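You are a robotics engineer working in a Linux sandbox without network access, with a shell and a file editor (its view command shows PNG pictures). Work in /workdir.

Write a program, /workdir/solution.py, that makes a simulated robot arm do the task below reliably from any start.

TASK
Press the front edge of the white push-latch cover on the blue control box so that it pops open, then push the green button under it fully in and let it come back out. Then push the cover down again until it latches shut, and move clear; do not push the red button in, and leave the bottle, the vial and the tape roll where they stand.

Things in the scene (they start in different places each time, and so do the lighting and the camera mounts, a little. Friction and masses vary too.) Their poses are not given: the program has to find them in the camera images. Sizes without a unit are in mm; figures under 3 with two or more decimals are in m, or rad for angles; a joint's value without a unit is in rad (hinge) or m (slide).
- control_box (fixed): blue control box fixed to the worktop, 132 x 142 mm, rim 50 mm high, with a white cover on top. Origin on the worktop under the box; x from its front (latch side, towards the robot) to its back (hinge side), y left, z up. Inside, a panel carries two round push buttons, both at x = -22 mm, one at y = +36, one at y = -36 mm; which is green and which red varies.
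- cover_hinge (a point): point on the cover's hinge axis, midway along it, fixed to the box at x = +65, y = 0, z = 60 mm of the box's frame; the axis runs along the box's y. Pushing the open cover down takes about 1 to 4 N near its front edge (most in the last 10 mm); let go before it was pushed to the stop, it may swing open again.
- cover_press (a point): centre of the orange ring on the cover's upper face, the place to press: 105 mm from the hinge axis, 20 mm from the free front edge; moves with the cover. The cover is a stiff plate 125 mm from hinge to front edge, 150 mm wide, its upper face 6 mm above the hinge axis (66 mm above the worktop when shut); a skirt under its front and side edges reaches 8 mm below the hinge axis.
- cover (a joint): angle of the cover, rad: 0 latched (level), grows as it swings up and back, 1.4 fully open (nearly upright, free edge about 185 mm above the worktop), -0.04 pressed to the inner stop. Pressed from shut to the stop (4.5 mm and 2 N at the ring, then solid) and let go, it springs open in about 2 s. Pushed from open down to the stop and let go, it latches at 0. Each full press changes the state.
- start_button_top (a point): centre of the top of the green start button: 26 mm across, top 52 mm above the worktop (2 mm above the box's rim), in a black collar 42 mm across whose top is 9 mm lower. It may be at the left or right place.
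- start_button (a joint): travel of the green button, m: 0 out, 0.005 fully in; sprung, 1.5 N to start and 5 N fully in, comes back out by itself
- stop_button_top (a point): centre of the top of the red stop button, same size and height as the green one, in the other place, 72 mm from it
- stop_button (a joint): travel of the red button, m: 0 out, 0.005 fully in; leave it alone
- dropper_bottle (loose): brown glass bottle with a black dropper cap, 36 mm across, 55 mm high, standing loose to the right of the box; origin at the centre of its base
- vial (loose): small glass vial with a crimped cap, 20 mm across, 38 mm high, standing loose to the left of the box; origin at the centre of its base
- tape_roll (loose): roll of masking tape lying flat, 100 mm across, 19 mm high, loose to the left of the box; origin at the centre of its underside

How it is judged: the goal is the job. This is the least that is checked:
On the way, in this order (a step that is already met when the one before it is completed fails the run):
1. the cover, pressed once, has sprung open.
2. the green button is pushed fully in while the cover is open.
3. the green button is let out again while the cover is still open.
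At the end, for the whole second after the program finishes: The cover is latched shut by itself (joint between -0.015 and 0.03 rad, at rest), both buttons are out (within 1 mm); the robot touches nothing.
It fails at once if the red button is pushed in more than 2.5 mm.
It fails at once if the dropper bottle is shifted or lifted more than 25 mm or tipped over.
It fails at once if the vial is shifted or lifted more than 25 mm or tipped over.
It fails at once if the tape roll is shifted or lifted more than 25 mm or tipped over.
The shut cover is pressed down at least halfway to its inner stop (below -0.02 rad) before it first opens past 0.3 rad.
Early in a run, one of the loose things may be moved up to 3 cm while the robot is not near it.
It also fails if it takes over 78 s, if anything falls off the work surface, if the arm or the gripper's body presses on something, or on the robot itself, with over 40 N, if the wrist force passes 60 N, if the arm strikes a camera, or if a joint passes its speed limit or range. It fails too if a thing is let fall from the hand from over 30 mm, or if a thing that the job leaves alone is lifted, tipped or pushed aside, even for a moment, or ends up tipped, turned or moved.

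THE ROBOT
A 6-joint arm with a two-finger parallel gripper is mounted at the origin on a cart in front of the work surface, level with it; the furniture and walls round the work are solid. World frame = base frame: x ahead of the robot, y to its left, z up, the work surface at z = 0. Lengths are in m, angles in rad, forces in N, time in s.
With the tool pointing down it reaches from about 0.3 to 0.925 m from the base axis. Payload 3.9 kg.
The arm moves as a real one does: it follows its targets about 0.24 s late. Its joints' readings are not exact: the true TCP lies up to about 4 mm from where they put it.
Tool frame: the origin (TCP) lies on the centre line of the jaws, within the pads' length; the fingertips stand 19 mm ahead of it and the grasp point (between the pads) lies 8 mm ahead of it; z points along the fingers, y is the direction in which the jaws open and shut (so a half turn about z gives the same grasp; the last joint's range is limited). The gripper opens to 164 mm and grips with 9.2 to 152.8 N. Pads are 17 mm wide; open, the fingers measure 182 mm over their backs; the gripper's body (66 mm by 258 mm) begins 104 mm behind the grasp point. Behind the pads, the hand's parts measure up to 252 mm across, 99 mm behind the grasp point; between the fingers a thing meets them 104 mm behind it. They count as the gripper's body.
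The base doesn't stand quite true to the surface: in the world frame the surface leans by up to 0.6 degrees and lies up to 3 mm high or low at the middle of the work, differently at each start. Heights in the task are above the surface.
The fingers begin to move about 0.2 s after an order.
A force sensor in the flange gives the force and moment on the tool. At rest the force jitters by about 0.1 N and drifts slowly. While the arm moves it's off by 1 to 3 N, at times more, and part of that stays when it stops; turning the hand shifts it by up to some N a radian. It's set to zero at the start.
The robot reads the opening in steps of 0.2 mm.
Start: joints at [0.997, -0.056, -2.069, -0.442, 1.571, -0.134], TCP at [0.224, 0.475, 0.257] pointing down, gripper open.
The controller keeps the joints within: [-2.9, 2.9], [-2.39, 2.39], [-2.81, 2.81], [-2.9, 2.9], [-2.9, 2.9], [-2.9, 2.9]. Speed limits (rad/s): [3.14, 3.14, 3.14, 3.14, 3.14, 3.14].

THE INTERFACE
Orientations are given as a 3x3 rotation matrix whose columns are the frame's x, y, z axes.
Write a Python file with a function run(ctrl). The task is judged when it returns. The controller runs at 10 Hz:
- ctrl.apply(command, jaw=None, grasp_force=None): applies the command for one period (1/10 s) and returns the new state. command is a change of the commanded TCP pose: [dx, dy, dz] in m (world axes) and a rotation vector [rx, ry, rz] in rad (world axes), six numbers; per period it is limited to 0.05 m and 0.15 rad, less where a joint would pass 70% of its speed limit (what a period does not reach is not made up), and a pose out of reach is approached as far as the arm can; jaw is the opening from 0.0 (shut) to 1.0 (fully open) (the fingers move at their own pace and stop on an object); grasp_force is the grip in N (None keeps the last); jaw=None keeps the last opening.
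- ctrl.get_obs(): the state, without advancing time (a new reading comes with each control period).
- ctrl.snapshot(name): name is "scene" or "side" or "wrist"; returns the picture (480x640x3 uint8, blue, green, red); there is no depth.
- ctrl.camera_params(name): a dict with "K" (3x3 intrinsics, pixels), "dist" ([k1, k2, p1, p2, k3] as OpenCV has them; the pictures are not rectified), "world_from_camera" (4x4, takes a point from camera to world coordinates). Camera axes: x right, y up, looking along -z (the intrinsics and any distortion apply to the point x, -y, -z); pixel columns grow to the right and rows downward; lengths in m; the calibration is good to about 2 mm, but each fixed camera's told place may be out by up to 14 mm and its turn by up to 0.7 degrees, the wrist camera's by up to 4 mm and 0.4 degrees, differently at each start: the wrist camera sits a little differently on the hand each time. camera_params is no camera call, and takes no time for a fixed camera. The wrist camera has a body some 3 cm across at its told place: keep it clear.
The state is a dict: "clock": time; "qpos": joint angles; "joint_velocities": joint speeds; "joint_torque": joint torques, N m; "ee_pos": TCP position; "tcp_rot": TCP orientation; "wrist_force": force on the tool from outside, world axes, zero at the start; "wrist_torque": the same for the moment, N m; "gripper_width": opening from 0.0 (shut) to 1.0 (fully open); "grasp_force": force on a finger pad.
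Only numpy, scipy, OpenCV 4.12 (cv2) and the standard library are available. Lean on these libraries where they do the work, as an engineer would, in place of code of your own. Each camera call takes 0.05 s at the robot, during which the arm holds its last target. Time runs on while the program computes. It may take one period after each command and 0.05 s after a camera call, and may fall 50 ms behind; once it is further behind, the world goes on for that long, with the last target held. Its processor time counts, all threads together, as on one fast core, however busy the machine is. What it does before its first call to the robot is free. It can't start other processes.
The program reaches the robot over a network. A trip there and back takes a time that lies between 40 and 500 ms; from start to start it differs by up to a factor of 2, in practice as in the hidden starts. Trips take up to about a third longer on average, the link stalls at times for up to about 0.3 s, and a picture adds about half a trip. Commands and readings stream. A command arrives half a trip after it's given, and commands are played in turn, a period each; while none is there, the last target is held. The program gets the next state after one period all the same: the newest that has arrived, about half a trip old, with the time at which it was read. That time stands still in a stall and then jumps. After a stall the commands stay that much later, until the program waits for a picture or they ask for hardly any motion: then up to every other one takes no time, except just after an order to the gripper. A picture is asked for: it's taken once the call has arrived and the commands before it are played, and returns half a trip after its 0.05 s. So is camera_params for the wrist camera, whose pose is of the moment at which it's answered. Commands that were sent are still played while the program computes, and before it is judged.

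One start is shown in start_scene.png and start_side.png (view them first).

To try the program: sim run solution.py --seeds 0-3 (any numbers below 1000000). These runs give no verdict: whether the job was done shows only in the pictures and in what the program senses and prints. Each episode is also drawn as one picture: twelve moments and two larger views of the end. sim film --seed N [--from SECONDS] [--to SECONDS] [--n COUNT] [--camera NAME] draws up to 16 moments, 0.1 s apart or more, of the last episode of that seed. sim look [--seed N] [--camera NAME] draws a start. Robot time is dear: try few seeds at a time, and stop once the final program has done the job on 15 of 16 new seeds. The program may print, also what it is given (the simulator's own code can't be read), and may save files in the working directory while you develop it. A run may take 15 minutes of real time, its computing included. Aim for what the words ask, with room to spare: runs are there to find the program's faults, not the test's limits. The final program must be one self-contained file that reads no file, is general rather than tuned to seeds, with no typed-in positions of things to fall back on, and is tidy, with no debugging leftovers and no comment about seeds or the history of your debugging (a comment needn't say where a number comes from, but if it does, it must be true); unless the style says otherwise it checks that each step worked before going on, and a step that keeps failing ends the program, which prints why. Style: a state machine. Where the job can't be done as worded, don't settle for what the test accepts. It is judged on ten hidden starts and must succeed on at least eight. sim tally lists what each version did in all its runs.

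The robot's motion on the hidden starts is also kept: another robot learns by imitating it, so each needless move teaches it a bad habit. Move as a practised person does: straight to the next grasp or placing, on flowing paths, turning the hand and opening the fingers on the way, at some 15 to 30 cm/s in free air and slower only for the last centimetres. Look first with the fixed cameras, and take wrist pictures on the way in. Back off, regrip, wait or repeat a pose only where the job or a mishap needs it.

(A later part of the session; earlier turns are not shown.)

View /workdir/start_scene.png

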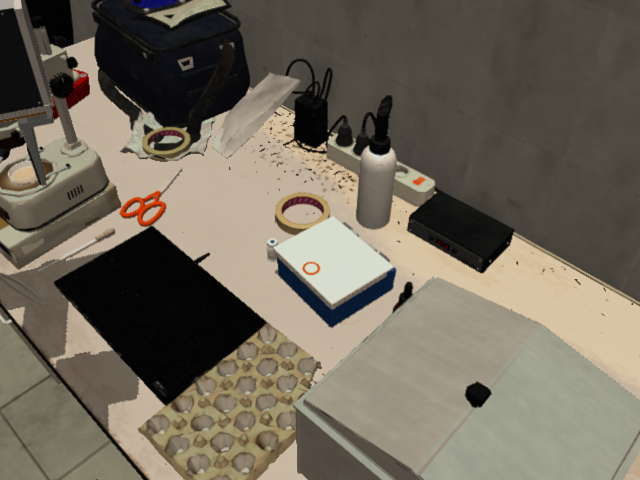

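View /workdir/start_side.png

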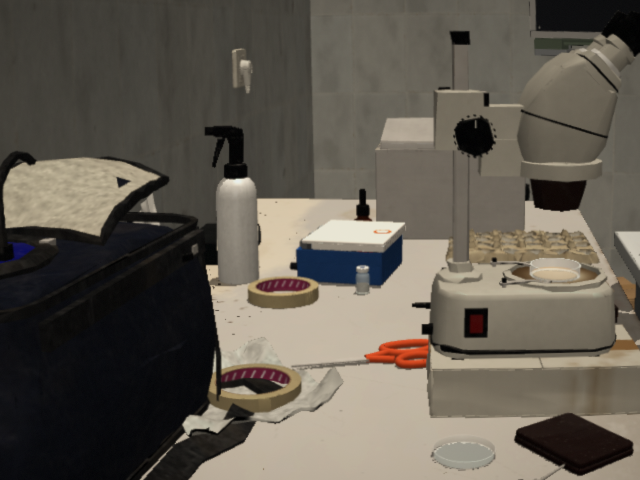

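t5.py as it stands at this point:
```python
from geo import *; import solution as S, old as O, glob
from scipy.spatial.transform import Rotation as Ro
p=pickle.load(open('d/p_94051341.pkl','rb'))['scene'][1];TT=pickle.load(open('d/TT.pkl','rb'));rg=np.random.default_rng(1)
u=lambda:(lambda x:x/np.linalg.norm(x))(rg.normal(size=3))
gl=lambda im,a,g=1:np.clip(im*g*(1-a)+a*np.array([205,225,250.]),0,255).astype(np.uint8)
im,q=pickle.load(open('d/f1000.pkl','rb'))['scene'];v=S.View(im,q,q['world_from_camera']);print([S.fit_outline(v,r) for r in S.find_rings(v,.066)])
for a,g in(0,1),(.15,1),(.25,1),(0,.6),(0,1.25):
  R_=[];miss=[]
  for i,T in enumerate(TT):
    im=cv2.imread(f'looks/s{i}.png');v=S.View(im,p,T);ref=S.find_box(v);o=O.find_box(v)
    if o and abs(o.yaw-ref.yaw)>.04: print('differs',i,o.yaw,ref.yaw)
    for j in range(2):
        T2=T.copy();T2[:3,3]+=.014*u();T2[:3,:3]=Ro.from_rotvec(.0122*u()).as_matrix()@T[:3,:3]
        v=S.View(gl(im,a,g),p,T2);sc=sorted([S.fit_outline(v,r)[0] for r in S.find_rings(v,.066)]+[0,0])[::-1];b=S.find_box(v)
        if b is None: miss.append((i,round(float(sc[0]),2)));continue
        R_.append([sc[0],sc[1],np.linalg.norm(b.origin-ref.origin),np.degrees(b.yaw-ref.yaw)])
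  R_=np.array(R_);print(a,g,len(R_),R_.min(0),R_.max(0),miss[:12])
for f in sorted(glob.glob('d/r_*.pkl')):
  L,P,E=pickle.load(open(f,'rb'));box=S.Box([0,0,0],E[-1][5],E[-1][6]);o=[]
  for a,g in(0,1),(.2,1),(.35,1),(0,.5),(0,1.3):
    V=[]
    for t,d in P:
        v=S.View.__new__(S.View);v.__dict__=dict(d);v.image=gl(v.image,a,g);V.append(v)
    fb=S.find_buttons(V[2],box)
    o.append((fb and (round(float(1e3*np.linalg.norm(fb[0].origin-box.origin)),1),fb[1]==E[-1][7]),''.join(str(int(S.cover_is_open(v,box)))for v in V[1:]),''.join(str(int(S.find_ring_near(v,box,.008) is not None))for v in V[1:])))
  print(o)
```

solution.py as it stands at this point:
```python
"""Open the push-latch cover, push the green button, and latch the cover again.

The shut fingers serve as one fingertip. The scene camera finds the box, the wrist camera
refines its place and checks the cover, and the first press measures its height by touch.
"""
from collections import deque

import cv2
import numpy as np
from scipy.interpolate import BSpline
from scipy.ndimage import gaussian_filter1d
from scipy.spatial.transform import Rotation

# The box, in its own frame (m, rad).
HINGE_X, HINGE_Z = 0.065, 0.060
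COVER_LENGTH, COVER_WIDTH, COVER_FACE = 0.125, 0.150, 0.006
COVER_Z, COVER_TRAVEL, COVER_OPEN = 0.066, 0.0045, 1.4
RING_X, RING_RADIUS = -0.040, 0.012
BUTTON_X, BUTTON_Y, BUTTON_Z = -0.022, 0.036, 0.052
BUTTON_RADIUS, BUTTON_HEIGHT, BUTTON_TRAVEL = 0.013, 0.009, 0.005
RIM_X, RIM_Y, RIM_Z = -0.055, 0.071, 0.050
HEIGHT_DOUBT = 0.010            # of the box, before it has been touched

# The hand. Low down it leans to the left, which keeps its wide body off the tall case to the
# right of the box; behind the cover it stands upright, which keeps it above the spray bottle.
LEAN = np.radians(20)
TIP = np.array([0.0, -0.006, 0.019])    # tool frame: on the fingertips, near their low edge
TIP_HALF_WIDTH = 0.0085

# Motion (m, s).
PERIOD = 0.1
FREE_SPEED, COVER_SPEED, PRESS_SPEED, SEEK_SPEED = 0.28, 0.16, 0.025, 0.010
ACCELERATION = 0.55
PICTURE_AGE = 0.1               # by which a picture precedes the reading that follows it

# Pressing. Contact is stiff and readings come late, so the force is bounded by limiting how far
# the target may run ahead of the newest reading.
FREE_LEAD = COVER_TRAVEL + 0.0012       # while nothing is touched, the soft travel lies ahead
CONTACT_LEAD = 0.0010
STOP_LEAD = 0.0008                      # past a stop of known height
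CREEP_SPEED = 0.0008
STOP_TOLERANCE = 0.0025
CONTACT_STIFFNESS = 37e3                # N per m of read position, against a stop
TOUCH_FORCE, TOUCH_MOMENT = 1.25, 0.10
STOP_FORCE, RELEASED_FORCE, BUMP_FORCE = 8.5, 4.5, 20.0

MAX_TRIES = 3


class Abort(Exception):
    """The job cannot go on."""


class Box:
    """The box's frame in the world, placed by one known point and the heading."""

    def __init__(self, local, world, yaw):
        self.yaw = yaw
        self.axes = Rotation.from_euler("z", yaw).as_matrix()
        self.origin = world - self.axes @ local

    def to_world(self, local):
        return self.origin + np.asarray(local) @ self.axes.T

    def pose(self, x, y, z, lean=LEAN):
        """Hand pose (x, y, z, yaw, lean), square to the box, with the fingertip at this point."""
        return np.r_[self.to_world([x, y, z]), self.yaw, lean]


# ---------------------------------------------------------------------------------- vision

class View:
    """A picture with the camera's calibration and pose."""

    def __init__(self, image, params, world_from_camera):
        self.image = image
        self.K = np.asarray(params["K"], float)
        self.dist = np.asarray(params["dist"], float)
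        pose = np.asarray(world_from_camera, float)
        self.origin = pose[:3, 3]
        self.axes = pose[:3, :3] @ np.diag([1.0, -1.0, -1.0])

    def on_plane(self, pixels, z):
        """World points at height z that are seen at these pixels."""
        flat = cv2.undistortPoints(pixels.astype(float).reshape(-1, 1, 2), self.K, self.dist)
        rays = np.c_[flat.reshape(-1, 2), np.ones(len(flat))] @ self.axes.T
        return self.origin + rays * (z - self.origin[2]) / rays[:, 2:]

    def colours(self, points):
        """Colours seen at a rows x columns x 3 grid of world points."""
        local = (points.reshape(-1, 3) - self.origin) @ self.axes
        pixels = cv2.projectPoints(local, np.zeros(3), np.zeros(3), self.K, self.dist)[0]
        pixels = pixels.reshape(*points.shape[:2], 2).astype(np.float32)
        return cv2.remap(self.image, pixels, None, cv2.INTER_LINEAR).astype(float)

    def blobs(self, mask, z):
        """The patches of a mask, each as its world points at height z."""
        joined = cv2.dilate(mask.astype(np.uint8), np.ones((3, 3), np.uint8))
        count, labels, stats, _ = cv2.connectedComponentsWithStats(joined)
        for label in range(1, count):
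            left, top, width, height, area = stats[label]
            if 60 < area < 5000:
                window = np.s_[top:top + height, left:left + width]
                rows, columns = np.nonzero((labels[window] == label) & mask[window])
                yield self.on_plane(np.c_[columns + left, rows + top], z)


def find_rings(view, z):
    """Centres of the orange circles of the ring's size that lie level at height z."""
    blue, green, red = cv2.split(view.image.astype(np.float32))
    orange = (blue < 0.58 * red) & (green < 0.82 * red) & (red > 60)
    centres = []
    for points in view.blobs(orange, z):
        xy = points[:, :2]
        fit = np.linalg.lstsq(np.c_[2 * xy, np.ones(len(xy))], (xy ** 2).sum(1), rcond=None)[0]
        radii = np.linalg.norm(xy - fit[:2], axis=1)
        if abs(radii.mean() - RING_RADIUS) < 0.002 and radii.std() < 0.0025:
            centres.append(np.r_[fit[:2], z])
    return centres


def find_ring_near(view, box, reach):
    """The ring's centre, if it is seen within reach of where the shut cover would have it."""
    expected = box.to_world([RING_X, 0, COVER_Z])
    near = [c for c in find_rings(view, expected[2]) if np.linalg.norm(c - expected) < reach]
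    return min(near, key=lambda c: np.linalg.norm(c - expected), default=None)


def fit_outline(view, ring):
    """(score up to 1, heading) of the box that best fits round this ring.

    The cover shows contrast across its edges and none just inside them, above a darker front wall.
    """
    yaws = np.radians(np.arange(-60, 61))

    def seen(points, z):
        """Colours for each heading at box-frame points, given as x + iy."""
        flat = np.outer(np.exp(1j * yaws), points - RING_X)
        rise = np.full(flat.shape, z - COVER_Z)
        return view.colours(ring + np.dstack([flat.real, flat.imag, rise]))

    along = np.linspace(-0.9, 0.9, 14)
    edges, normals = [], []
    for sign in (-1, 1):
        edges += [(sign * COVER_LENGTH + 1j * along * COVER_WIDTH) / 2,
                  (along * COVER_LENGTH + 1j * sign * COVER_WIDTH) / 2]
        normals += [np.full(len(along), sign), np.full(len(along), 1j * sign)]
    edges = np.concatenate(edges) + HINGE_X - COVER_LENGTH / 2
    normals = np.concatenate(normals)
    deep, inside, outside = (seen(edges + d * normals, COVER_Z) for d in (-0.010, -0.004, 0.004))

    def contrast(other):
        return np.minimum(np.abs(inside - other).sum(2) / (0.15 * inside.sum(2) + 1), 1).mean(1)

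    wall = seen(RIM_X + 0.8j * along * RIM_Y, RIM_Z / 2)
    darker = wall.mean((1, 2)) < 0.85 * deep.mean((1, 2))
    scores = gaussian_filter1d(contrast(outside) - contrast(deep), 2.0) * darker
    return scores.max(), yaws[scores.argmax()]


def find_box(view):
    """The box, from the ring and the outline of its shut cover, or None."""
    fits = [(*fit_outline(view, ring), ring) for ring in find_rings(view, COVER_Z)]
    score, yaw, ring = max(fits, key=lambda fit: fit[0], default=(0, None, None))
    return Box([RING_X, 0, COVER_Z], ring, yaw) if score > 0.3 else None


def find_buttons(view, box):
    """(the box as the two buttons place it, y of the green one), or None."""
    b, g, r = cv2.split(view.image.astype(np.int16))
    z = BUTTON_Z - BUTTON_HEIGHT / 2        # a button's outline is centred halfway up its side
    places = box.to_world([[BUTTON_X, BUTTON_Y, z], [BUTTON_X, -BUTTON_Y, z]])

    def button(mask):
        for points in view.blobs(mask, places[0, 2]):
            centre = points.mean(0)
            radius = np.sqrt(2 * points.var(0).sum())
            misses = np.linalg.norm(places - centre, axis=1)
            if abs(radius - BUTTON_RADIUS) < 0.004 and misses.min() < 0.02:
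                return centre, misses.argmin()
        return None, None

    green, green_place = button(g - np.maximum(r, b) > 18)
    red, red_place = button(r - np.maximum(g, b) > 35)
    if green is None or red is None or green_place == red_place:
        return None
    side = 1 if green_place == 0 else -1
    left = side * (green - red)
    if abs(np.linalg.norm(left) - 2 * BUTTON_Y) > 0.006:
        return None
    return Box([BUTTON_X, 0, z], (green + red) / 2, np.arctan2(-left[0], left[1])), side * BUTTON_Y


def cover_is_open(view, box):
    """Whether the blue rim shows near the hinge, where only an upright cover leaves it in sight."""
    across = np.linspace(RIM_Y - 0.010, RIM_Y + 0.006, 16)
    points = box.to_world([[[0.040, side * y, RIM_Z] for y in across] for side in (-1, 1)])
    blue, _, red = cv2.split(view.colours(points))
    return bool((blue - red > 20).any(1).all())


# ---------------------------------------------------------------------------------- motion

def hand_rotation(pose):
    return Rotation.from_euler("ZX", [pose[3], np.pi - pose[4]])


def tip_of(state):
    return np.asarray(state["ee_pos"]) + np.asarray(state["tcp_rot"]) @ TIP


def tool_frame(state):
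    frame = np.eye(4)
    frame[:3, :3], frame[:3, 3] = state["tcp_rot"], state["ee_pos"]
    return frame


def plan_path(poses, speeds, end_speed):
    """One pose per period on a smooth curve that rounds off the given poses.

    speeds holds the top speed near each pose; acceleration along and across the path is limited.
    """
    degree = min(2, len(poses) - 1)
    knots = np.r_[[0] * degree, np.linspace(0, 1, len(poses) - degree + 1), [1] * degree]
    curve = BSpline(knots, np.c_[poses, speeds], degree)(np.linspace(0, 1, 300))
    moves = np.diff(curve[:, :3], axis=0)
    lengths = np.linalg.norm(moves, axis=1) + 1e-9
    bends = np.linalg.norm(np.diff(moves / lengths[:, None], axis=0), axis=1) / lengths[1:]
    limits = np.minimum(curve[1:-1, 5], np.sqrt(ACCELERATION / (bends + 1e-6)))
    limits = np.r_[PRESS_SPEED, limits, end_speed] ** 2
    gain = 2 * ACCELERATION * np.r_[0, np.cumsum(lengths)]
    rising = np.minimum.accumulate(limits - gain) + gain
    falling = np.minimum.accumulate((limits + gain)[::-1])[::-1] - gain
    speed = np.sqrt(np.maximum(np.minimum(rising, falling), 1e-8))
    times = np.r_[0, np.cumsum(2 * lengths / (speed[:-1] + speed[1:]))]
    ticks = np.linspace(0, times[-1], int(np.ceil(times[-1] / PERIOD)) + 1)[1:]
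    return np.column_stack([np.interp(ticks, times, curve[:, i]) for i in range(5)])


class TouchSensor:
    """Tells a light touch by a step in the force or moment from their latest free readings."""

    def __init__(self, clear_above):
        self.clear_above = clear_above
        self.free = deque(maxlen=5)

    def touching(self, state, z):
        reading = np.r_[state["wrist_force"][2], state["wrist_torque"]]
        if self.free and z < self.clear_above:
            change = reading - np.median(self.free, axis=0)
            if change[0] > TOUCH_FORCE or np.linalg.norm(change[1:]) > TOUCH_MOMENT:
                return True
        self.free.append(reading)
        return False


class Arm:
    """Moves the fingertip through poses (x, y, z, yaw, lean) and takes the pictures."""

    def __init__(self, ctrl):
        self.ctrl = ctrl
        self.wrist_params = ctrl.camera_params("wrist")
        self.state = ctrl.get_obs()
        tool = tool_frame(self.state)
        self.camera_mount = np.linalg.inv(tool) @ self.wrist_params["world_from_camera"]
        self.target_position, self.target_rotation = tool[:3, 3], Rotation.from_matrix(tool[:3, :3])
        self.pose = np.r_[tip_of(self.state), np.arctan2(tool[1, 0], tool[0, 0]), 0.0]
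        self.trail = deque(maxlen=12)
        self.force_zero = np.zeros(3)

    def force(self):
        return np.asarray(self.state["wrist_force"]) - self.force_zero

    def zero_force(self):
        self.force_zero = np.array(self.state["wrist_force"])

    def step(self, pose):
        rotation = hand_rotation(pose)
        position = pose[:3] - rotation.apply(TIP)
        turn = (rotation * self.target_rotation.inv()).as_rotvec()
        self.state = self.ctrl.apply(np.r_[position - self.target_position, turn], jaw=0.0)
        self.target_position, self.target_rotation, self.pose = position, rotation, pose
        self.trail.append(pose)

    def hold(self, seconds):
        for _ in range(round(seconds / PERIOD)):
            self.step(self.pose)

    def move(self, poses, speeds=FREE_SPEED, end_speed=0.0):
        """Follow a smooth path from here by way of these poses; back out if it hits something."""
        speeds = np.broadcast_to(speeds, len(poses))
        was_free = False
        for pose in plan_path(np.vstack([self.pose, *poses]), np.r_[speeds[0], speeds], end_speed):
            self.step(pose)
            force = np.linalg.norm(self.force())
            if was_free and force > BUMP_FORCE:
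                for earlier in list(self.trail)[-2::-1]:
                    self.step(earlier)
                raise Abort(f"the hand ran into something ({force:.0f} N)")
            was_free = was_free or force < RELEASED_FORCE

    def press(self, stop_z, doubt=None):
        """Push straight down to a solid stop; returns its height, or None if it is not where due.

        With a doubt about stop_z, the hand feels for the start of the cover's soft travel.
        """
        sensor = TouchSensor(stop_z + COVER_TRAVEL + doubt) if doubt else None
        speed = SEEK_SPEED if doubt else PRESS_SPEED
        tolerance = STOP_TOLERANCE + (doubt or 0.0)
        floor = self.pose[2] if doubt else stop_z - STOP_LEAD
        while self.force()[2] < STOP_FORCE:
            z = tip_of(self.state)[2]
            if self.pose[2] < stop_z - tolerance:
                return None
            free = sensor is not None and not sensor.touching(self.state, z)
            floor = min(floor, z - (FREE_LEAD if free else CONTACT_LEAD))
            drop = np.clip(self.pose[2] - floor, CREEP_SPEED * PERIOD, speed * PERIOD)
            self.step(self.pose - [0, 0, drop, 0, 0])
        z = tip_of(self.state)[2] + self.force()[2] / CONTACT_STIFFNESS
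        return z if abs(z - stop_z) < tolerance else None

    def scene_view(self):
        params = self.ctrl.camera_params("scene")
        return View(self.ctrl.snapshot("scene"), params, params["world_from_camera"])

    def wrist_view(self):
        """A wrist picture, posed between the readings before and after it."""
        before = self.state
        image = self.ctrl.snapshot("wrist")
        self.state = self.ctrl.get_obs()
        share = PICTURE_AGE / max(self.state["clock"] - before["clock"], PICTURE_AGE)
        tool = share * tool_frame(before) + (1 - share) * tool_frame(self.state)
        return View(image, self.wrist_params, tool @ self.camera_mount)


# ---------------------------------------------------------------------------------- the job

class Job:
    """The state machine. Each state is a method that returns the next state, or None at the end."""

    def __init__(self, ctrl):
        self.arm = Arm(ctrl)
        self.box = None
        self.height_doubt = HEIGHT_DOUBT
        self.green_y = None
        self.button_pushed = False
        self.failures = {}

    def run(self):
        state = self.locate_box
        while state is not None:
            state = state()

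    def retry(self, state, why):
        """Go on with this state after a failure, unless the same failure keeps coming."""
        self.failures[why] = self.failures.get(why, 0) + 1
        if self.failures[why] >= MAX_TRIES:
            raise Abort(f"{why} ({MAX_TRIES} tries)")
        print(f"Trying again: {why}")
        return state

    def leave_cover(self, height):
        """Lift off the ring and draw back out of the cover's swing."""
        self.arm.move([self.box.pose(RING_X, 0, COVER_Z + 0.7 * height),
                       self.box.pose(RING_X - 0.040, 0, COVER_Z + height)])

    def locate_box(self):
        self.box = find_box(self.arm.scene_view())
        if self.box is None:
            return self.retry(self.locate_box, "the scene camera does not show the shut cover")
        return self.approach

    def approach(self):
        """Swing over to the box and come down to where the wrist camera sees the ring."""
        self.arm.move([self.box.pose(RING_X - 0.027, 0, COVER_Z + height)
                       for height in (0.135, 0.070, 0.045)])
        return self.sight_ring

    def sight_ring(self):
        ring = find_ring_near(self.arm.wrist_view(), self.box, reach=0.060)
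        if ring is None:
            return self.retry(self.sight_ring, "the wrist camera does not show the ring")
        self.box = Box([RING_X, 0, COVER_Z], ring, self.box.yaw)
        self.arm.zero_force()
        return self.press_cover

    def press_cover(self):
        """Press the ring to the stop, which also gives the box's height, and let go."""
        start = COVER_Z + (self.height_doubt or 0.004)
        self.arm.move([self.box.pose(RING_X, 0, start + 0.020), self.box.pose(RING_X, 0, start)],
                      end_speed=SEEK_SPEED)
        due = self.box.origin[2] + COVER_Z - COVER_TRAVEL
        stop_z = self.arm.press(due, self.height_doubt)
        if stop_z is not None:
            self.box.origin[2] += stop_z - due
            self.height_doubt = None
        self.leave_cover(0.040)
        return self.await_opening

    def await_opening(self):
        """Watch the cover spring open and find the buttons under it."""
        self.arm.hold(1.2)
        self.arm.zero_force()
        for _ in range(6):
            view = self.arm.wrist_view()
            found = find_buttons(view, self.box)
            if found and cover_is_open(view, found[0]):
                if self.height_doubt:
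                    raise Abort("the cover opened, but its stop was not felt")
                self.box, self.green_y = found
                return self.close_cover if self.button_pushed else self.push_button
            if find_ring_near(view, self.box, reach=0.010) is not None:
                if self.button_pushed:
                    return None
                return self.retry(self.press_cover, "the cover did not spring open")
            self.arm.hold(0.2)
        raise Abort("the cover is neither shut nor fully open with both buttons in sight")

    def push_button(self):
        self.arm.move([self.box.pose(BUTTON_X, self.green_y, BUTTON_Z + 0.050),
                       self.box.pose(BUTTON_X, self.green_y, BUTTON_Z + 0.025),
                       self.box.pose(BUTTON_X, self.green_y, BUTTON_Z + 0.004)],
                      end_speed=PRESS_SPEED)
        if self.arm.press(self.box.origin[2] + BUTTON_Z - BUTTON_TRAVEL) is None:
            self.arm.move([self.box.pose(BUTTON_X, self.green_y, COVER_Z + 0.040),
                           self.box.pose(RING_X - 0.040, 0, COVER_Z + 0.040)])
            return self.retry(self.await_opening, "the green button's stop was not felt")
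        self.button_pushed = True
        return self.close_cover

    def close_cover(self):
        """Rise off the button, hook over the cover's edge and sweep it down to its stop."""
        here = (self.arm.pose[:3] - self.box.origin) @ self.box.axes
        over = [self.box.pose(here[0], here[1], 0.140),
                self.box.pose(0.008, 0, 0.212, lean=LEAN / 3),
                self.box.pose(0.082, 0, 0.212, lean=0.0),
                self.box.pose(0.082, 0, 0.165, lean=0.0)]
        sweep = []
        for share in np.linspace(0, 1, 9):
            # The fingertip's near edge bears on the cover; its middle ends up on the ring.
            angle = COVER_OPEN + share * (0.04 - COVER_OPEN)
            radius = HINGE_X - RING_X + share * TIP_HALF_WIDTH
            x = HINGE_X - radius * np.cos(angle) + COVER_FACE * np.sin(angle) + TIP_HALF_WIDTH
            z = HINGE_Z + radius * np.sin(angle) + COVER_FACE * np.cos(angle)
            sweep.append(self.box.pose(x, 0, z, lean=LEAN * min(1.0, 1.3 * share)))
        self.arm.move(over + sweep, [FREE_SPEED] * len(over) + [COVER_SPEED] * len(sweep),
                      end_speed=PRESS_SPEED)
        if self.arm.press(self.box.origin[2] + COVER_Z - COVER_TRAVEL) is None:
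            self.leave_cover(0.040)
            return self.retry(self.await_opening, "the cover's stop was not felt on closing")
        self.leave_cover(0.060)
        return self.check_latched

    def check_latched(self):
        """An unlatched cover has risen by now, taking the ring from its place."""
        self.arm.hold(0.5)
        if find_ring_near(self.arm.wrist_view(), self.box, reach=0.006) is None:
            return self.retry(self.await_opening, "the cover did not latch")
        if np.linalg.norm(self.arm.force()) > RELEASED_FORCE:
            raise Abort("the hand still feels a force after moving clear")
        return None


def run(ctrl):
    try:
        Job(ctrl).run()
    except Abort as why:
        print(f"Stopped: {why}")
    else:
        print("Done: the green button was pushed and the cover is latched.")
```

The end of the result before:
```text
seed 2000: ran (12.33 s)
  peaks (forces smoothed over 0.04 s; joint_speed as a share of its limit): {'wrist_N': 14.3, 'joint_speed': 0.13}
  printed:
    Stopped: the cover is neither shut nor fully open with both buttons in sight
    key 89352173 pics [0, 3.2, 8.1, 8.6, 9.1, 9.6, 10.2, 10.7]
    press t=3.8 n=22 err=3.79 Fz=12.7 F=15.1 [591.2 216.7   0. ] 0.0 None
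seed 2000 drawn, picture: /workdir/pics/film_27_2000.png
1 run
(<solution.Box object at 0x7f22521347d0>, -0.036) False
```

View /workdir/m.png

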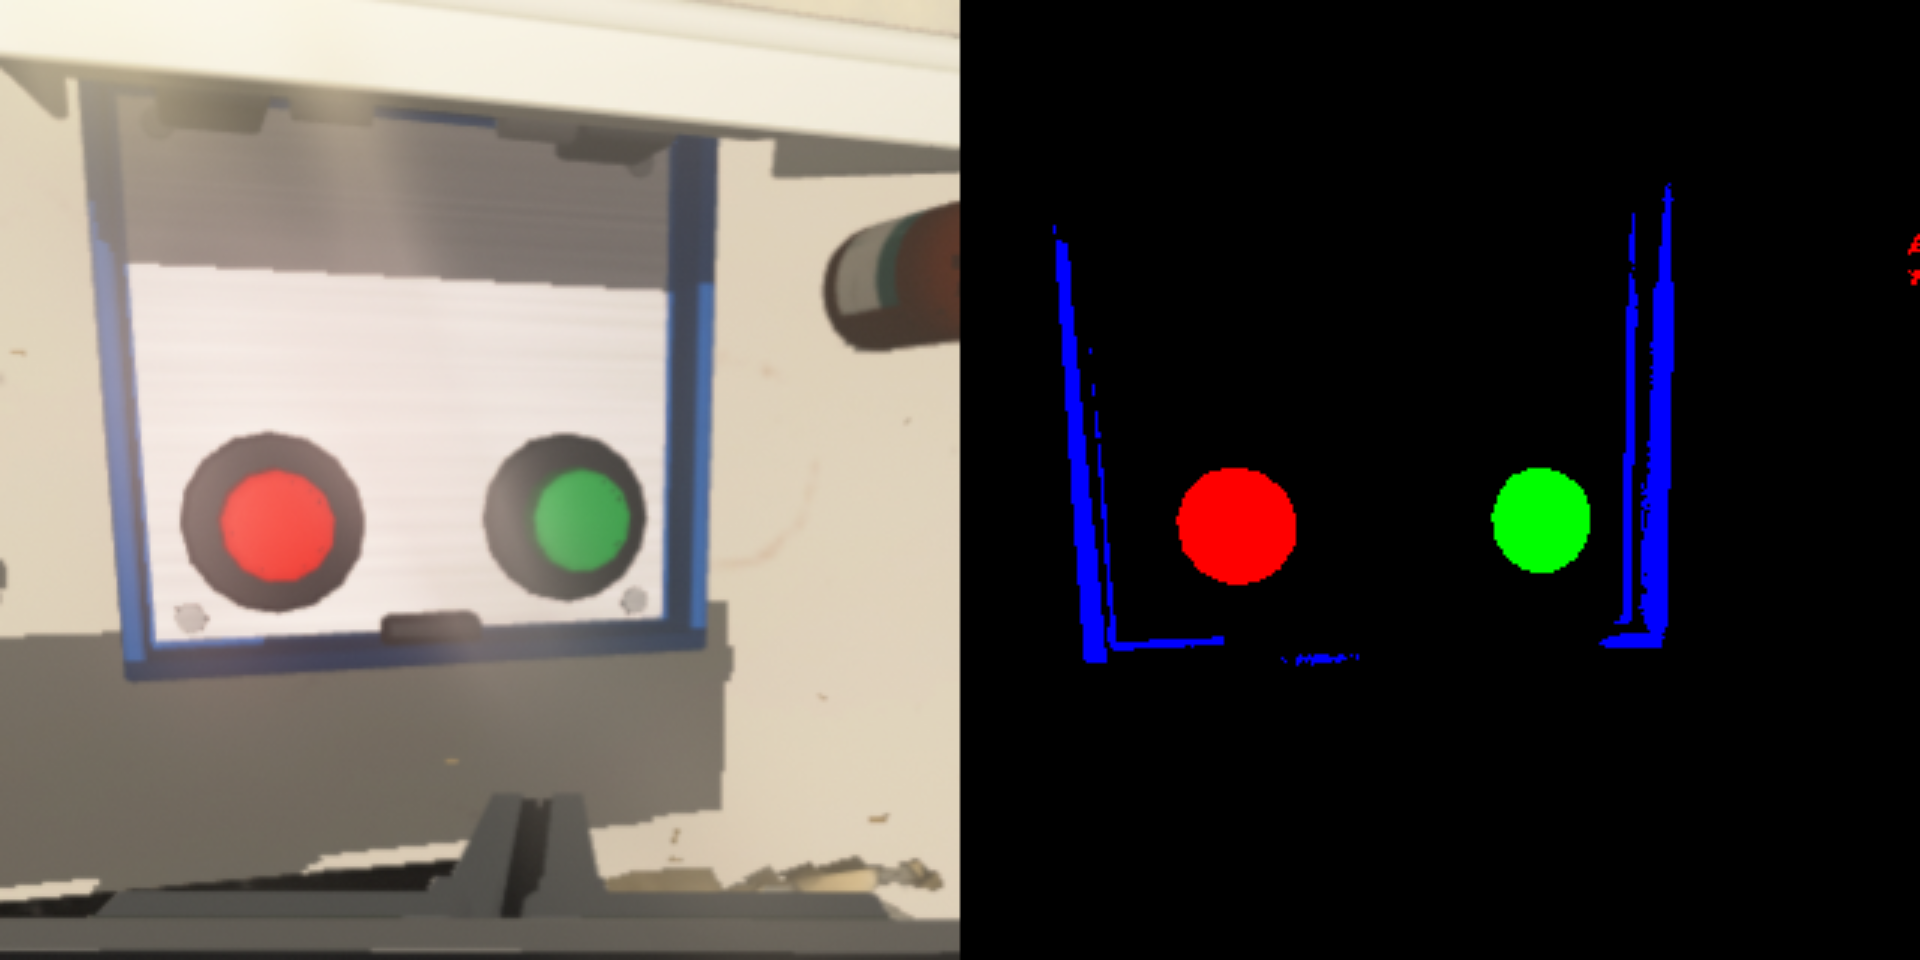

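```bash
cd /workdir; python3 - <<'E'
s=open('solution.py').read()
a=s.index("def cover_is_open");b=s.index("# ------",a)
s=s[:a]+'''def cover_is_open(view, box):
    """Whether a side wall shows near the hinge, where only an upright cover leaves it in sight.

    The wall is a band that is bluer than the panel and the worktop beside it, even under flare.
    """
    across = np.linspace(RIM_Y - 0.020, RIM_Y + 0.008, 29)
    points = box.to_world([[[0.040, side * y, RIM_Z] for y in across] for side in (-1, 1)])
    blue, _, red = cv2.split(view.colours(points))
    blueness = blue - red
    beside = np.maximum(blueness[:, :2].mean(1), blueness[:, -2:].mean(1))
    return bool((blueness.max(1) - beside > 14).any())


'''+s[b:]
a=s.index("    orange = ");b=s.index("    return centres")
s=s[:a]+'''    vivid = (blue < 0.58 * red) & (green < 0.82 * red) & (red > 60)
    under_flare = (blue < 0.74 * red) & (green < 0.89 * red) & (red > 150)
    centres = []
    for points in (*view.blobs(vivid, z), *view.blobs(under_flare, z)):
        xy = points[:, :2]
        fit = np.linalg.lstsq(np.c_[2 * xy, np.ones(len(xy))], (xy ** 2).sum(1), rcond=None)[0]
        radii = np.linalg.norm(xy - fit[:2], axis=1)
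        if abs(radii.mean() - RING_RADIUS) < 0.002 and radii.std() < 0.0025:
            centres.append(np.r_[fit[:2], z])
'''+s[b:]
open('solution.py','w').write(s)
t=open('t5.py').read()
t=t.replace("(0,1),(.15,1),(.25,1),(0,.6),(0,1.25)","(0,1),(.25,1),(.4,1)").replace("(0,1),(.2,1),(.35,1),(0,.5),(0,1.3)","(0,1),(.35,1),(.55,1),(0,.5),(0,1.3)").replace("fb[1]==E[-1][7]","fb[1]")
t+='''
L,P,ring,yaw=pickle.load(open('d/e1.pkl','rb'));box=S.Box([-.04,0,.066],ring+[0,0,.002],yaw)
print([S.cover_is_open(S.View(p[1],p[3],p[3]['world_from_camera']),box) for p in P[:7]])
import time
im,q=pickle.load(open('d/f1000.pkl','rb'))['scene'];t=time.time();S.find_box(S.View(im,q,q['world_from_camera']));print(time.time()-t)
p=P[1];t=time.time();S.find_ring_near(S.View(p[1],p[3],p[3]['world_from_camera']),box,.06);print(time.time()-t)
'''
open('t5.py','w').write(t)
E
python3 t5.py
```

```text
[(np.float64(0.7991504498956898), np.float64(-0.19198621771937624)), (np.float64(0.06111759175921763), np.float64(-0.8901179185171081)), (np.float64(0.8086716241416316), np.float64(-0.17453292519943295))]
0 1 320 [ 0.4978  0.      0.0008 -2.    ] [0.8949 0.8934 0.0363 1.    ] []
0.25 1 320 [ 0.4578  0.4319  0.0012 -2.    ] [0.8946 0.8933 0.033  1.    ] []
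0.4 1 320 [ 0.331   0.3151  0.0015 -2.    ] [0.8819 0.8792 0.0369 2.    ] []
[((0.0, -0.036), '010', '101'), ((0.1, -0.036), '010', '101'), ((1.7, -0.036), '010', '101'), ((0.3, -0.036), '010', '101'), ((0.0, -0.036), '010', '101')]
[((1.8, -0.036), '0111111', '1000000'), ((1.8, -0.036), '0111111', '1000000'), ((2.0, -0.036), '0111111', '1000000'), ((1.8, -0.036), '0111111', '1000000'), ((1.8, -0.036), '0111111', '1000000')]
[((0.1, 0.036), '010', '101'), ((0.2, 0.036), '010', '101'), ((0.2, 0.036), '010', '101'), ((0.3, 0.036), '010', '101'), ((0.1, 0.036), '010', '101')]
[((0.2, -0.036), '010', '101'), ((0.3, -0.036), '010', '101'), ((0.6, -0.036), '010', '101'), ((0.5, -0.036), '010', '101'), ((0.1, -0.036), '010', '101')]
[((0.1, 0.036), '010', '101'), ((0.1, 0.036), '010', '101'), ((0.2, 0.036), '010', '101'), ((0.4, 0.036), '010', '101'), ((0.0, 0.036), '010', '101')]
[((0.2, -0.036), '010', '101'), ((0.2, -0.036), '010', '101'), ((0.7, -0.036), '010', '101'), ((0.3, -0.036), '010', '101'), ((0.1, -0.036), '010', '101')]
[False, False, False, False, False, True, True]
0.014161109924316406
0.002019643783569336
```

```bash
cd /workdir; sim run solution.py --seeds 3000-3015 | grep -v printed: | sed 's/peaks (forces.*limit)//'
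```

```text
seed 3000: ran (17.82 s)
  : {'wrist_N': 14.08, 'joint_speed': 0.15}
    Done: the green button was pushed and the cover is latched.
seed 3001: ran (19.66 s)
  : {'wrist_N': 14.41, 'joint_speed': 0.19}
    Done: the green button was pushed and the cover is latched.
seed 3002: ran (18.85 s)
  : {'wrist_N': 12.91, 'joint_speed': 0.19}
    Done: the green button was pushed and the cover is latched.
seed 3003: ran (17.52 s)
  : {'wrist_N': 14.47, 'joint_speed': 0.15}
    Done: the green button was pushed and the cover is latched.
seed 3004: ran (18.38 s)
  : {'wrist_N': 14.04, 'joint_speed': 0.17}
    Done: the green button was pushed and the cover is latched.
seed 3005: ran (18.23 s)
  : {'wrist_N': 14.2, 'joint_speed': 0.15}
    Done: the green button was pushed and the cover is latched.
seed 3006: ran (17.97 s)
  : {'wrist_N': 13.47, 'joint_speed': 0.2}
    Done: the green button was pushed and the cover is latched.
seed 3007: ran (18.68 s)
  : {'wrist_N': 11.62, 'joint_speed': 0.15}
    Done: the green button was pushed and the cover is latched.
seed 3008: ran (17.98 s)
  : {'wrist_N': 13.75, 'joint_speed': 0.17}
    Done: the green button was pushed and the cover is latched.
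seed 3009: ran (19.22 s)
  : {'wrist_N': 12.28, 'joint_speed': 0.16}
    Done: the green button was pushed and the cover is latched.
seed 3010: ran (18.48 s)
  : {'wrist_N': 18.78, 'joint_speed': 0.16}
    Done: the green button was pushed and the cover is latched.
seed 3011: ran (17.06 s)
  : {'wrist_N': 15.23, 'joint_speed': 0.16}
    Done: the green button was pushed and the cover is latched.
seed 3012: ran (18.66 s)
  : {'wrist_N': 12.87, 'joint_speed': 0.16}
    Done: the green button was pushed and the cover is latched.
seed 3013: ran (18.78 s)
  : {'wrist_N': 13.46, 'joint_speed': 0.18}
    Done: the green button was pushed and the cover is latched.
seed 3014: ran (20.09 s)
  : {'wrist_N': 14.85, 'joint_speed': 0.28}
    Done: the green button was pushed and the cover is latched.
seed 3015: ran (19.02 s)
  : {'wrist_N': 13.98, 'joint_speed': 0.2}
    Done: the green button was pushed and the cover is latched.
seed 3000 drawn, picture: /workdir/pics/film_43_3000.png
seed 3001 drawn, picture: /workdir/pics/film_43_3001.png
seed 3002 drawn, picture: /workdir/pics/film_43_3002.png
seed 3003 drawn, picture: /workdir/pics/film_43_3003.png
seed 3004 drawn, picture: /workdir/pics/film_43_3004.png
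seed 3005 drawn, picture: /workdir/pics/film_43_3005.png
seed 3006 drawn, picture: /workdir/pics/film_43_3006.png
seed 3007 drawn, picture: /workdir/pics/film_43_3007.png
seed 3008 drawn, picture: /workdir/pics/film_43_3008.png
seed 3009 drawn, picture: /workdir/pics/film_43_3009.png
seed 3010 drawn, picture: /workdir/pics/film_43_3010.png
seed 3011 drawn, picture: /workdir/pics/film_43_3011.png
seed 3012 drawn, picture: /workdir/pics/film_43_3012.png
seed 3013 drawn, picture: /workdir/pics/film_43_3013.png
seed 3014 drawn, picture: /workdir/pics/film_43_3014.png
seed 3015 drawn, picture: /workdir/pics/film_43_3015.png
16 run
```

```bash
cd /workdir; python3 - <<'E'
import cv2,numpy as np
rows=[]
for s in range(3000,3016):
    im=cv2.imread(f'pics/film_43_{s}.png')
    t=lambda k:cv2.resize(im[(k//4)*225+70:(k//4)*225+180,(k%4)*300+105:(k%4)*300+215],(220,220),interpolation=cv2.INTER_CUBIC)
    rows.append(np.hstack([t(0),t(6),t(11),cv2.resize(im[675:965,0:500],(380,220))]))
cv2.imwrite('m.png',np.vstack([np.hstack(rows[i:i+2]) for i in range(0,16,2)]))
E
sim tally; cat solution.py | sed -n '1,200p'; awk 'length>100' solution.py
```

View /workdir/m.png

```text
version 1, probe.py: 1 runs, on seeds 0; peak wrist force 0 N, highest fall 0 mm, largest shift of a thing to be left alone 0 mm
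version 2, e1.py: 1 runs, on seeds 25; peak wrist force 41 N, highest fall 0 mm, largest shift of a thing to be left alone 0 mm
version 3, dev.py: 1 runs, on seeds 25; peak wrist force 14 N, highest fall 0 mm, largest shift of a thing to be left alone 0 mm
version 4, dev.py: 4 runs, on seeds 1,10,31,35; peak wrist force 15 N, highest fall 0 mm, largest shift of a thing to be left alone 0 mm
version 5, f.py: 1 runs, on seeds 2; peak wrist force 14 N, highest fall 0 mm, largest shift of a thing to be left alone 0 mm
version 6, solution.py: 8 runs, on seeds 1000-1007; peak wrist force 16 N, highest fall 0 mm, largest shift of a thing to be left alone 0 mm
version 7, p2.py: 1 runs, on seeds 1000; peak wrist force 0 N, highest fall 0 mm, largest shift of a thing to be left alone 0 mm
version 8, solution.py: 9 runs, on seeds 1000,2000-2007; peak wrist force 16 N, highest fall 0 mm, largest shift of a thing to be left alone 0 mm
version 9, dev.py: 1 runs, on seeds 2000; peak wrist force 14 N, highest fall 0 mm, largest shift of a thing to be left alone 0 mm
version 10, solution.py as it stands: 16 runs, on seeds 3000-3015; peak wrist force 19 N, highest fall 0 mm, largest shift of a thing to be left alone 0 mm
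"""Open the push-latch cover, push the green button, and latch the cover again.

The shut fingers serve as one fingertip. The scene camera finds the box, the wrist camera
refines its place and checks the cover, and the first press measures its height by touch.
"""
from collections import deque

import cv2
import numpy as np
from scipy.interpolate import BSpline
from scipy.ndimage import gaussian_filter1d
from scipy.spatial.transform import Rotation

# The box, in its own frame (m, rad).
HINGE_X, HINGE_Z = 0.065, 0.060
COVER_LENGTH, COVER_WIDTH, COVER_FACE = 0.125, 0.150, 0.006
COVER_Z, COVER_TRAVEL, COVER_OPEN = 0.066, 0.0045, 1.4
RING_X, RING_RADIUS = -0.040, 0.012
BUTTON_X, BUTTON_Y, BUTTON_Z = -0.022, 0.036, 0.052
BUTTON_RADIUS, BUTTON_HEIGHT, BUTTON_TRAVEL = 0.013, 0.009, 0.005
RIM_X, RIM_Y, RIM_Z = -0.055, 0.071, 0.050
HEIGHT_DOUBT = 0.010            # of the box, before it has been touched

# The hand. Low down it leans to the left, which keeps its wide body off the tall case to the
# right of the box; behind the cover it stands upright, which keeps it above the spray bottle.
LEAN = np.radians(20)
TIP = np.array([0.0, -0.006, 0.019])    # tool frame: on the fingertips, near their low edge
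TIP_HALF_WIDTH = 0.0085

# Motion (m, s).
PERIOD = 0.1
FREE_SPEED, COVER_SPEED, PRESS_SPEED, SEEK_SPEED = 0.28, 0.16, 0.025, 0.010
ACCELERATION = 0.55
PICTURE_AGE = 0.1               # by which a picture precedes the reading that follows it

# Pressing. Contact is stiff and readings come late, so the force is bounded by limiting how far
# the target may run ahead of the newest reading.
FREE_LEAD = COVER_TRAVEL + 0.0012       # while nothing is touched, the soft travel lies ahead
CONTACT_LEAD = 0.0010
STOP_LEAD = 0.0008                      # past a stop of known height
CREEP_SPEED = 0.0008
STOP_TOLERANCE = 0.0025
CONTACT_STIFFNESS = 37e3                # N per m of read position, against a stop
TOUCH_FORCE, TOUCH_MOMENT = 1.25, 0.10
STOP_FORCE, RELEASED_FORCE, BUMP_FORCE = 8.5, 4.5, 20.0

MAX_TRIES = 3


class Abort(Exception):
    """The job cannot go on."""


class Box:
    """The box's frame in the world, placed by one known point and the heading."""

    def __init__(self, local, world, yaw):
        self.yaw = yaw
        self.axes = Rotation.from_euler("z", yaw).as_matrix()
        self.origin = world - self.axes @ local

    def to_world(self, local):
        return self.origin + np.asarray(local) @ self.axes.T

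    def pose(self, x, y, z, lean=LEAN):
        """Hand pose (x, y, z, yaw, lean), square to the box, with the fingertip at this point."""
        return np.r_[self.to_world([x, y, z]), self.yaw, lean]


# ---------------------------------------------------------------------------------- vision

class View:
    """A picture with the camera's calibration and pose."""

    def __init__(self, image, params, world_from_camera):
        self.image = image
        self.K = np.asarray(params["K"], float)
        self.dist = np.asarray(params["dist"], float)
        pose = np.asarray(world_from_camera, float)
        self.origin = pose[:3, 3]
        self.axes = pose[:3, :3] @ np.diag([1.0, -1.0, -1.0])

    def on_plane(self, pixels, z):
        """World points at height z that are seen at these pixels."""
        flat = cv2.undistortPoints(pixels.astype(float).reshape(-1, 1, 2), self.K, self.dist)
        rays = np.c_[flat.reshape(-1, 2), np.ones(len(flat))] @ self.axes.T
        return self.origin + rays * (z - self.origin[2]) / rays[:, 2:]

    def colours(self, points):
        """Colours seen at a rows x columns x 3 grid of world points."""
        local = (points.reshape(-1, 3) - self.origin) @ self.axes
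        pixels = cv2.projectPoints(local, np.zeros(3), np.zeros(3), self.K, self.dist)[0]
        pixels = pixels.reshape(*points.shape[:2], 2).astype(np.float32)
        return cv2.remap(self.image, pixels, None, cv2.INTER_LINEAR).astype(float)

    def blobs(self, mask, z):
        """The patches of a mask, each as its world points at height z."""
        joined = cv2.dilate(mask.astype(np.uint8), np.ones((3, 3), np.uint8))
        count, labels, stats, _ = cv2.connectedComponentsWithStats(joined)
        for label in range(1, count):
            left, top, width, height, area = stats[label]
            if 60 < area < 5000:
                window = np.s_[top:top + height, left:left + width]
                rows, columns = np.nonzero((labels[window] == label) & mask[window])
                yield self.on_plane(np.c_[columns + left, rows + top], z)


def find_rings(view, z):
    """Centres of the orange circles of the ring's size that lie level at height z."""
    blue, green, red = cv2.split(view.image.astype(np.float32))
    vivid = (blue < 0.58 * red) & (green < 0.82 * red) & (red > 60)
    under_flare = (blue < 0.74 * red) & (green < 0.89 * red) & (red > 150)
    centres = []
    for points in (*view.blobs(vivid, z), *view.blobs(under_flare, z)):
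        xy = points[:, :2]
        fit = np.linalg.lstsq(np.c_[2 * xy, np.ones(len(xy))], (xy ** 2).sum(1), rcond=None)[0]
        radii = np.linalg.norm(xy - fit[:2], axis=1)
        if abs(radii.mean() - RING_RADIUS) < 0.002 and radii.std() < 0.0025:
            centres.append(np.r_[fit[:2], z])
    return centres


def find_ring_near(view, box, reach):
    """The ring's centre, if it is seen within reach of where the shut cover would have it."""
    expected = box.to_world([RING_X, 0, COVER_Z])
    near = [c for c in find_rings(view, expected[2]) if np.linalg.norm(c - expected) < reach]
    return min(near, key=lambda c: np.linalg.norm(c - expected), default=None)


def fit_outline(view, ring):
    """(score up to 1, heading) of the box that best fits round this ring.

    The cover shows contrast across its edges and none just inside them, above a darker front wall.
    """
    yaws = np.radians(np.arange(-60, 61))

    def seen(points, z):
        """Colours for each heading at box-frame points, given as x + iy."""
        flat = np.outer(np.exp(1j * yaws), points - RING_X)
        rise = np.full(flat.shape, z - COVER_Z)
        return view.colours(ring + np.dstack([flat.real, flat.imag, rise]))

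    along = np.linspace(-0.9, 0.9, 14)
    edges, normals = [], []
    for sign in (-1, 1):
        edges += [(sign * COVER_LENGTH + 1j * along * COVER_WIDTH) / 2,
                  (along * COVER_LENGTH + 1j * sign * COVER_WIDTH) / 2]
        normals += [np.full(len(along), sign), np.full(len(along), 1j * sign)]
    edges = np.concatenate(edges) + HINGE_X - COVER_LENGTH / 2
    normals = np.concatenate(normals)
    deep, inside, outside = (seen(edges + d * normals, COVER_Z) for d in (-0.010, -0.004, 0.004))

    def contrast(other):
        return np.minimum(np.abs(inside - other).sum(2) / (0.15 * inside.sum(2) + 1), 1).mean(1)

    wall = seen(RIM_X + 0.8j * along * RIM_Y, RIM_Z / 2)
    darker = wall.mean((1, 2)) < 0.85 * deep.mean((1, 2))
    scores = gaussian_filter1d(contrast(outside) - contrast(deep), 2.0) * darker
    return scores.max(), yaws[scores.argmax()]


def find_box(view):
    """The box, from the ring and the outline of its shut cover, or None."""
    fits = [(*fit_outline(view, ring), ring) for ring in find_rings(view, COVER_Z)]
    score, yaw, ring = max(fits, key=lambda fit: fit[0], default=(0, None, None))
    return Box([RING_X, 0, COVER_Z], ring, yaw) if score > 0.3 else None


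def find_buttons(view, box):
    """(the box as the two buttons place it, y of the green one), or None."""
    b, g, r = cv2.split(view.image.astype(np.int16))
    z = BUTTON_Z - BUTTON_HEIGHT / 2        # a button's outline is centred halfway up its side
    places = box.to_world([[BUTTON_X, BUTTON_Y, z], [BUTTON_X, -BUTTON_Y, z]])

    def button(mask):
        for points in view.blobs(mask, places[0, 2]):
            centre = points.mean(0)
            radius = np.sqrt(2 * points.var(0).sum())
            misses = np.linalg.norm(places - centre, axis=1)
            if abs(radius - BUTTON_RADIUS) < 0.004 and misses.min() < 0.02:
                return centre, misses.argmin()
        return None, None

    green, green_place = button(g - np.maximum(r, b) > 18)
    red, red_place = button(r - np.maximum(g, b) > 35)
    if green is None or red is None or green_place == red_place:
        return None
    side = 1 if green_place == 0 else -1
    left = side * (green - red)
    if abs(np.linalg.norm(left) - 2 * BUTTON_Y) > 0.006:
        return None
    return Box([BUTTON_X, 0, z], (green + red) / 2, np.arctan2(-left[0], left[1])), side * BUTTON_Y


def cover_is_open(view, box):
    """Whether a side wall shows near the hinge, where only an upright cover leaves it in sight.

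    The wall is a band that is bluer than the panel and the worktop beside it, even under flare.
    """
    across = np.linspace(RIM_Y - 0.020, RIM_Y + 0.008, 29)
```

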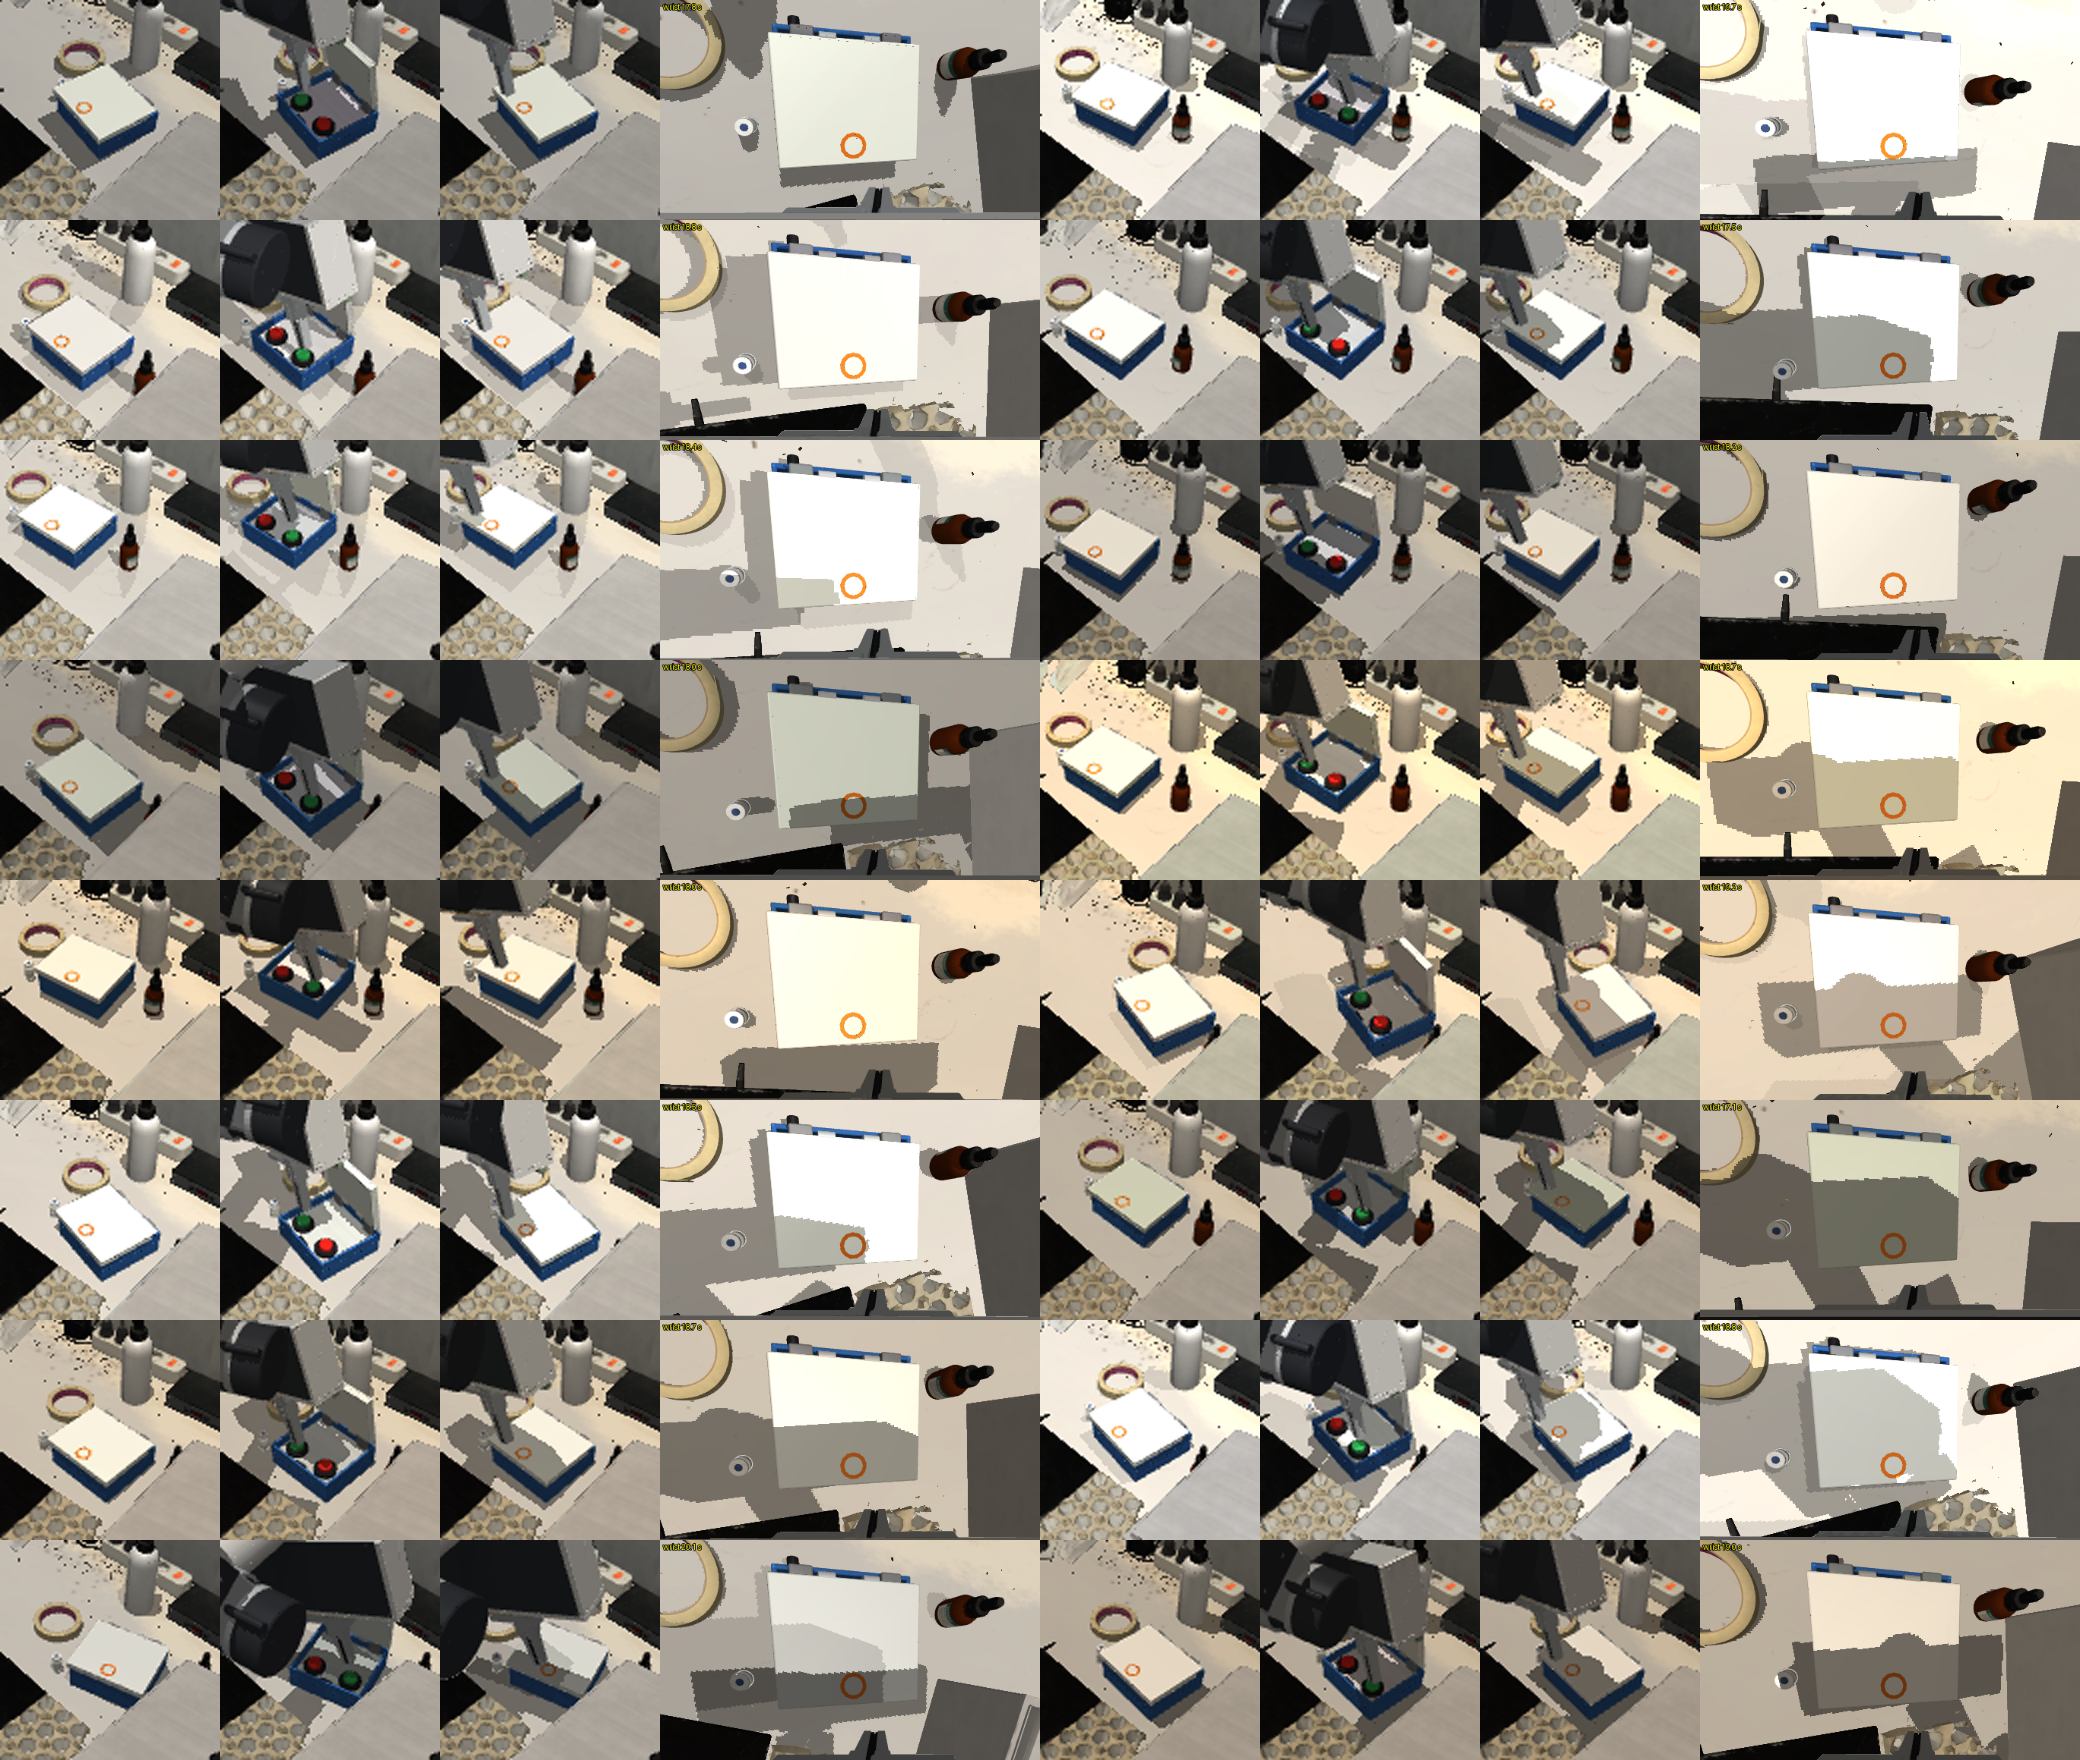

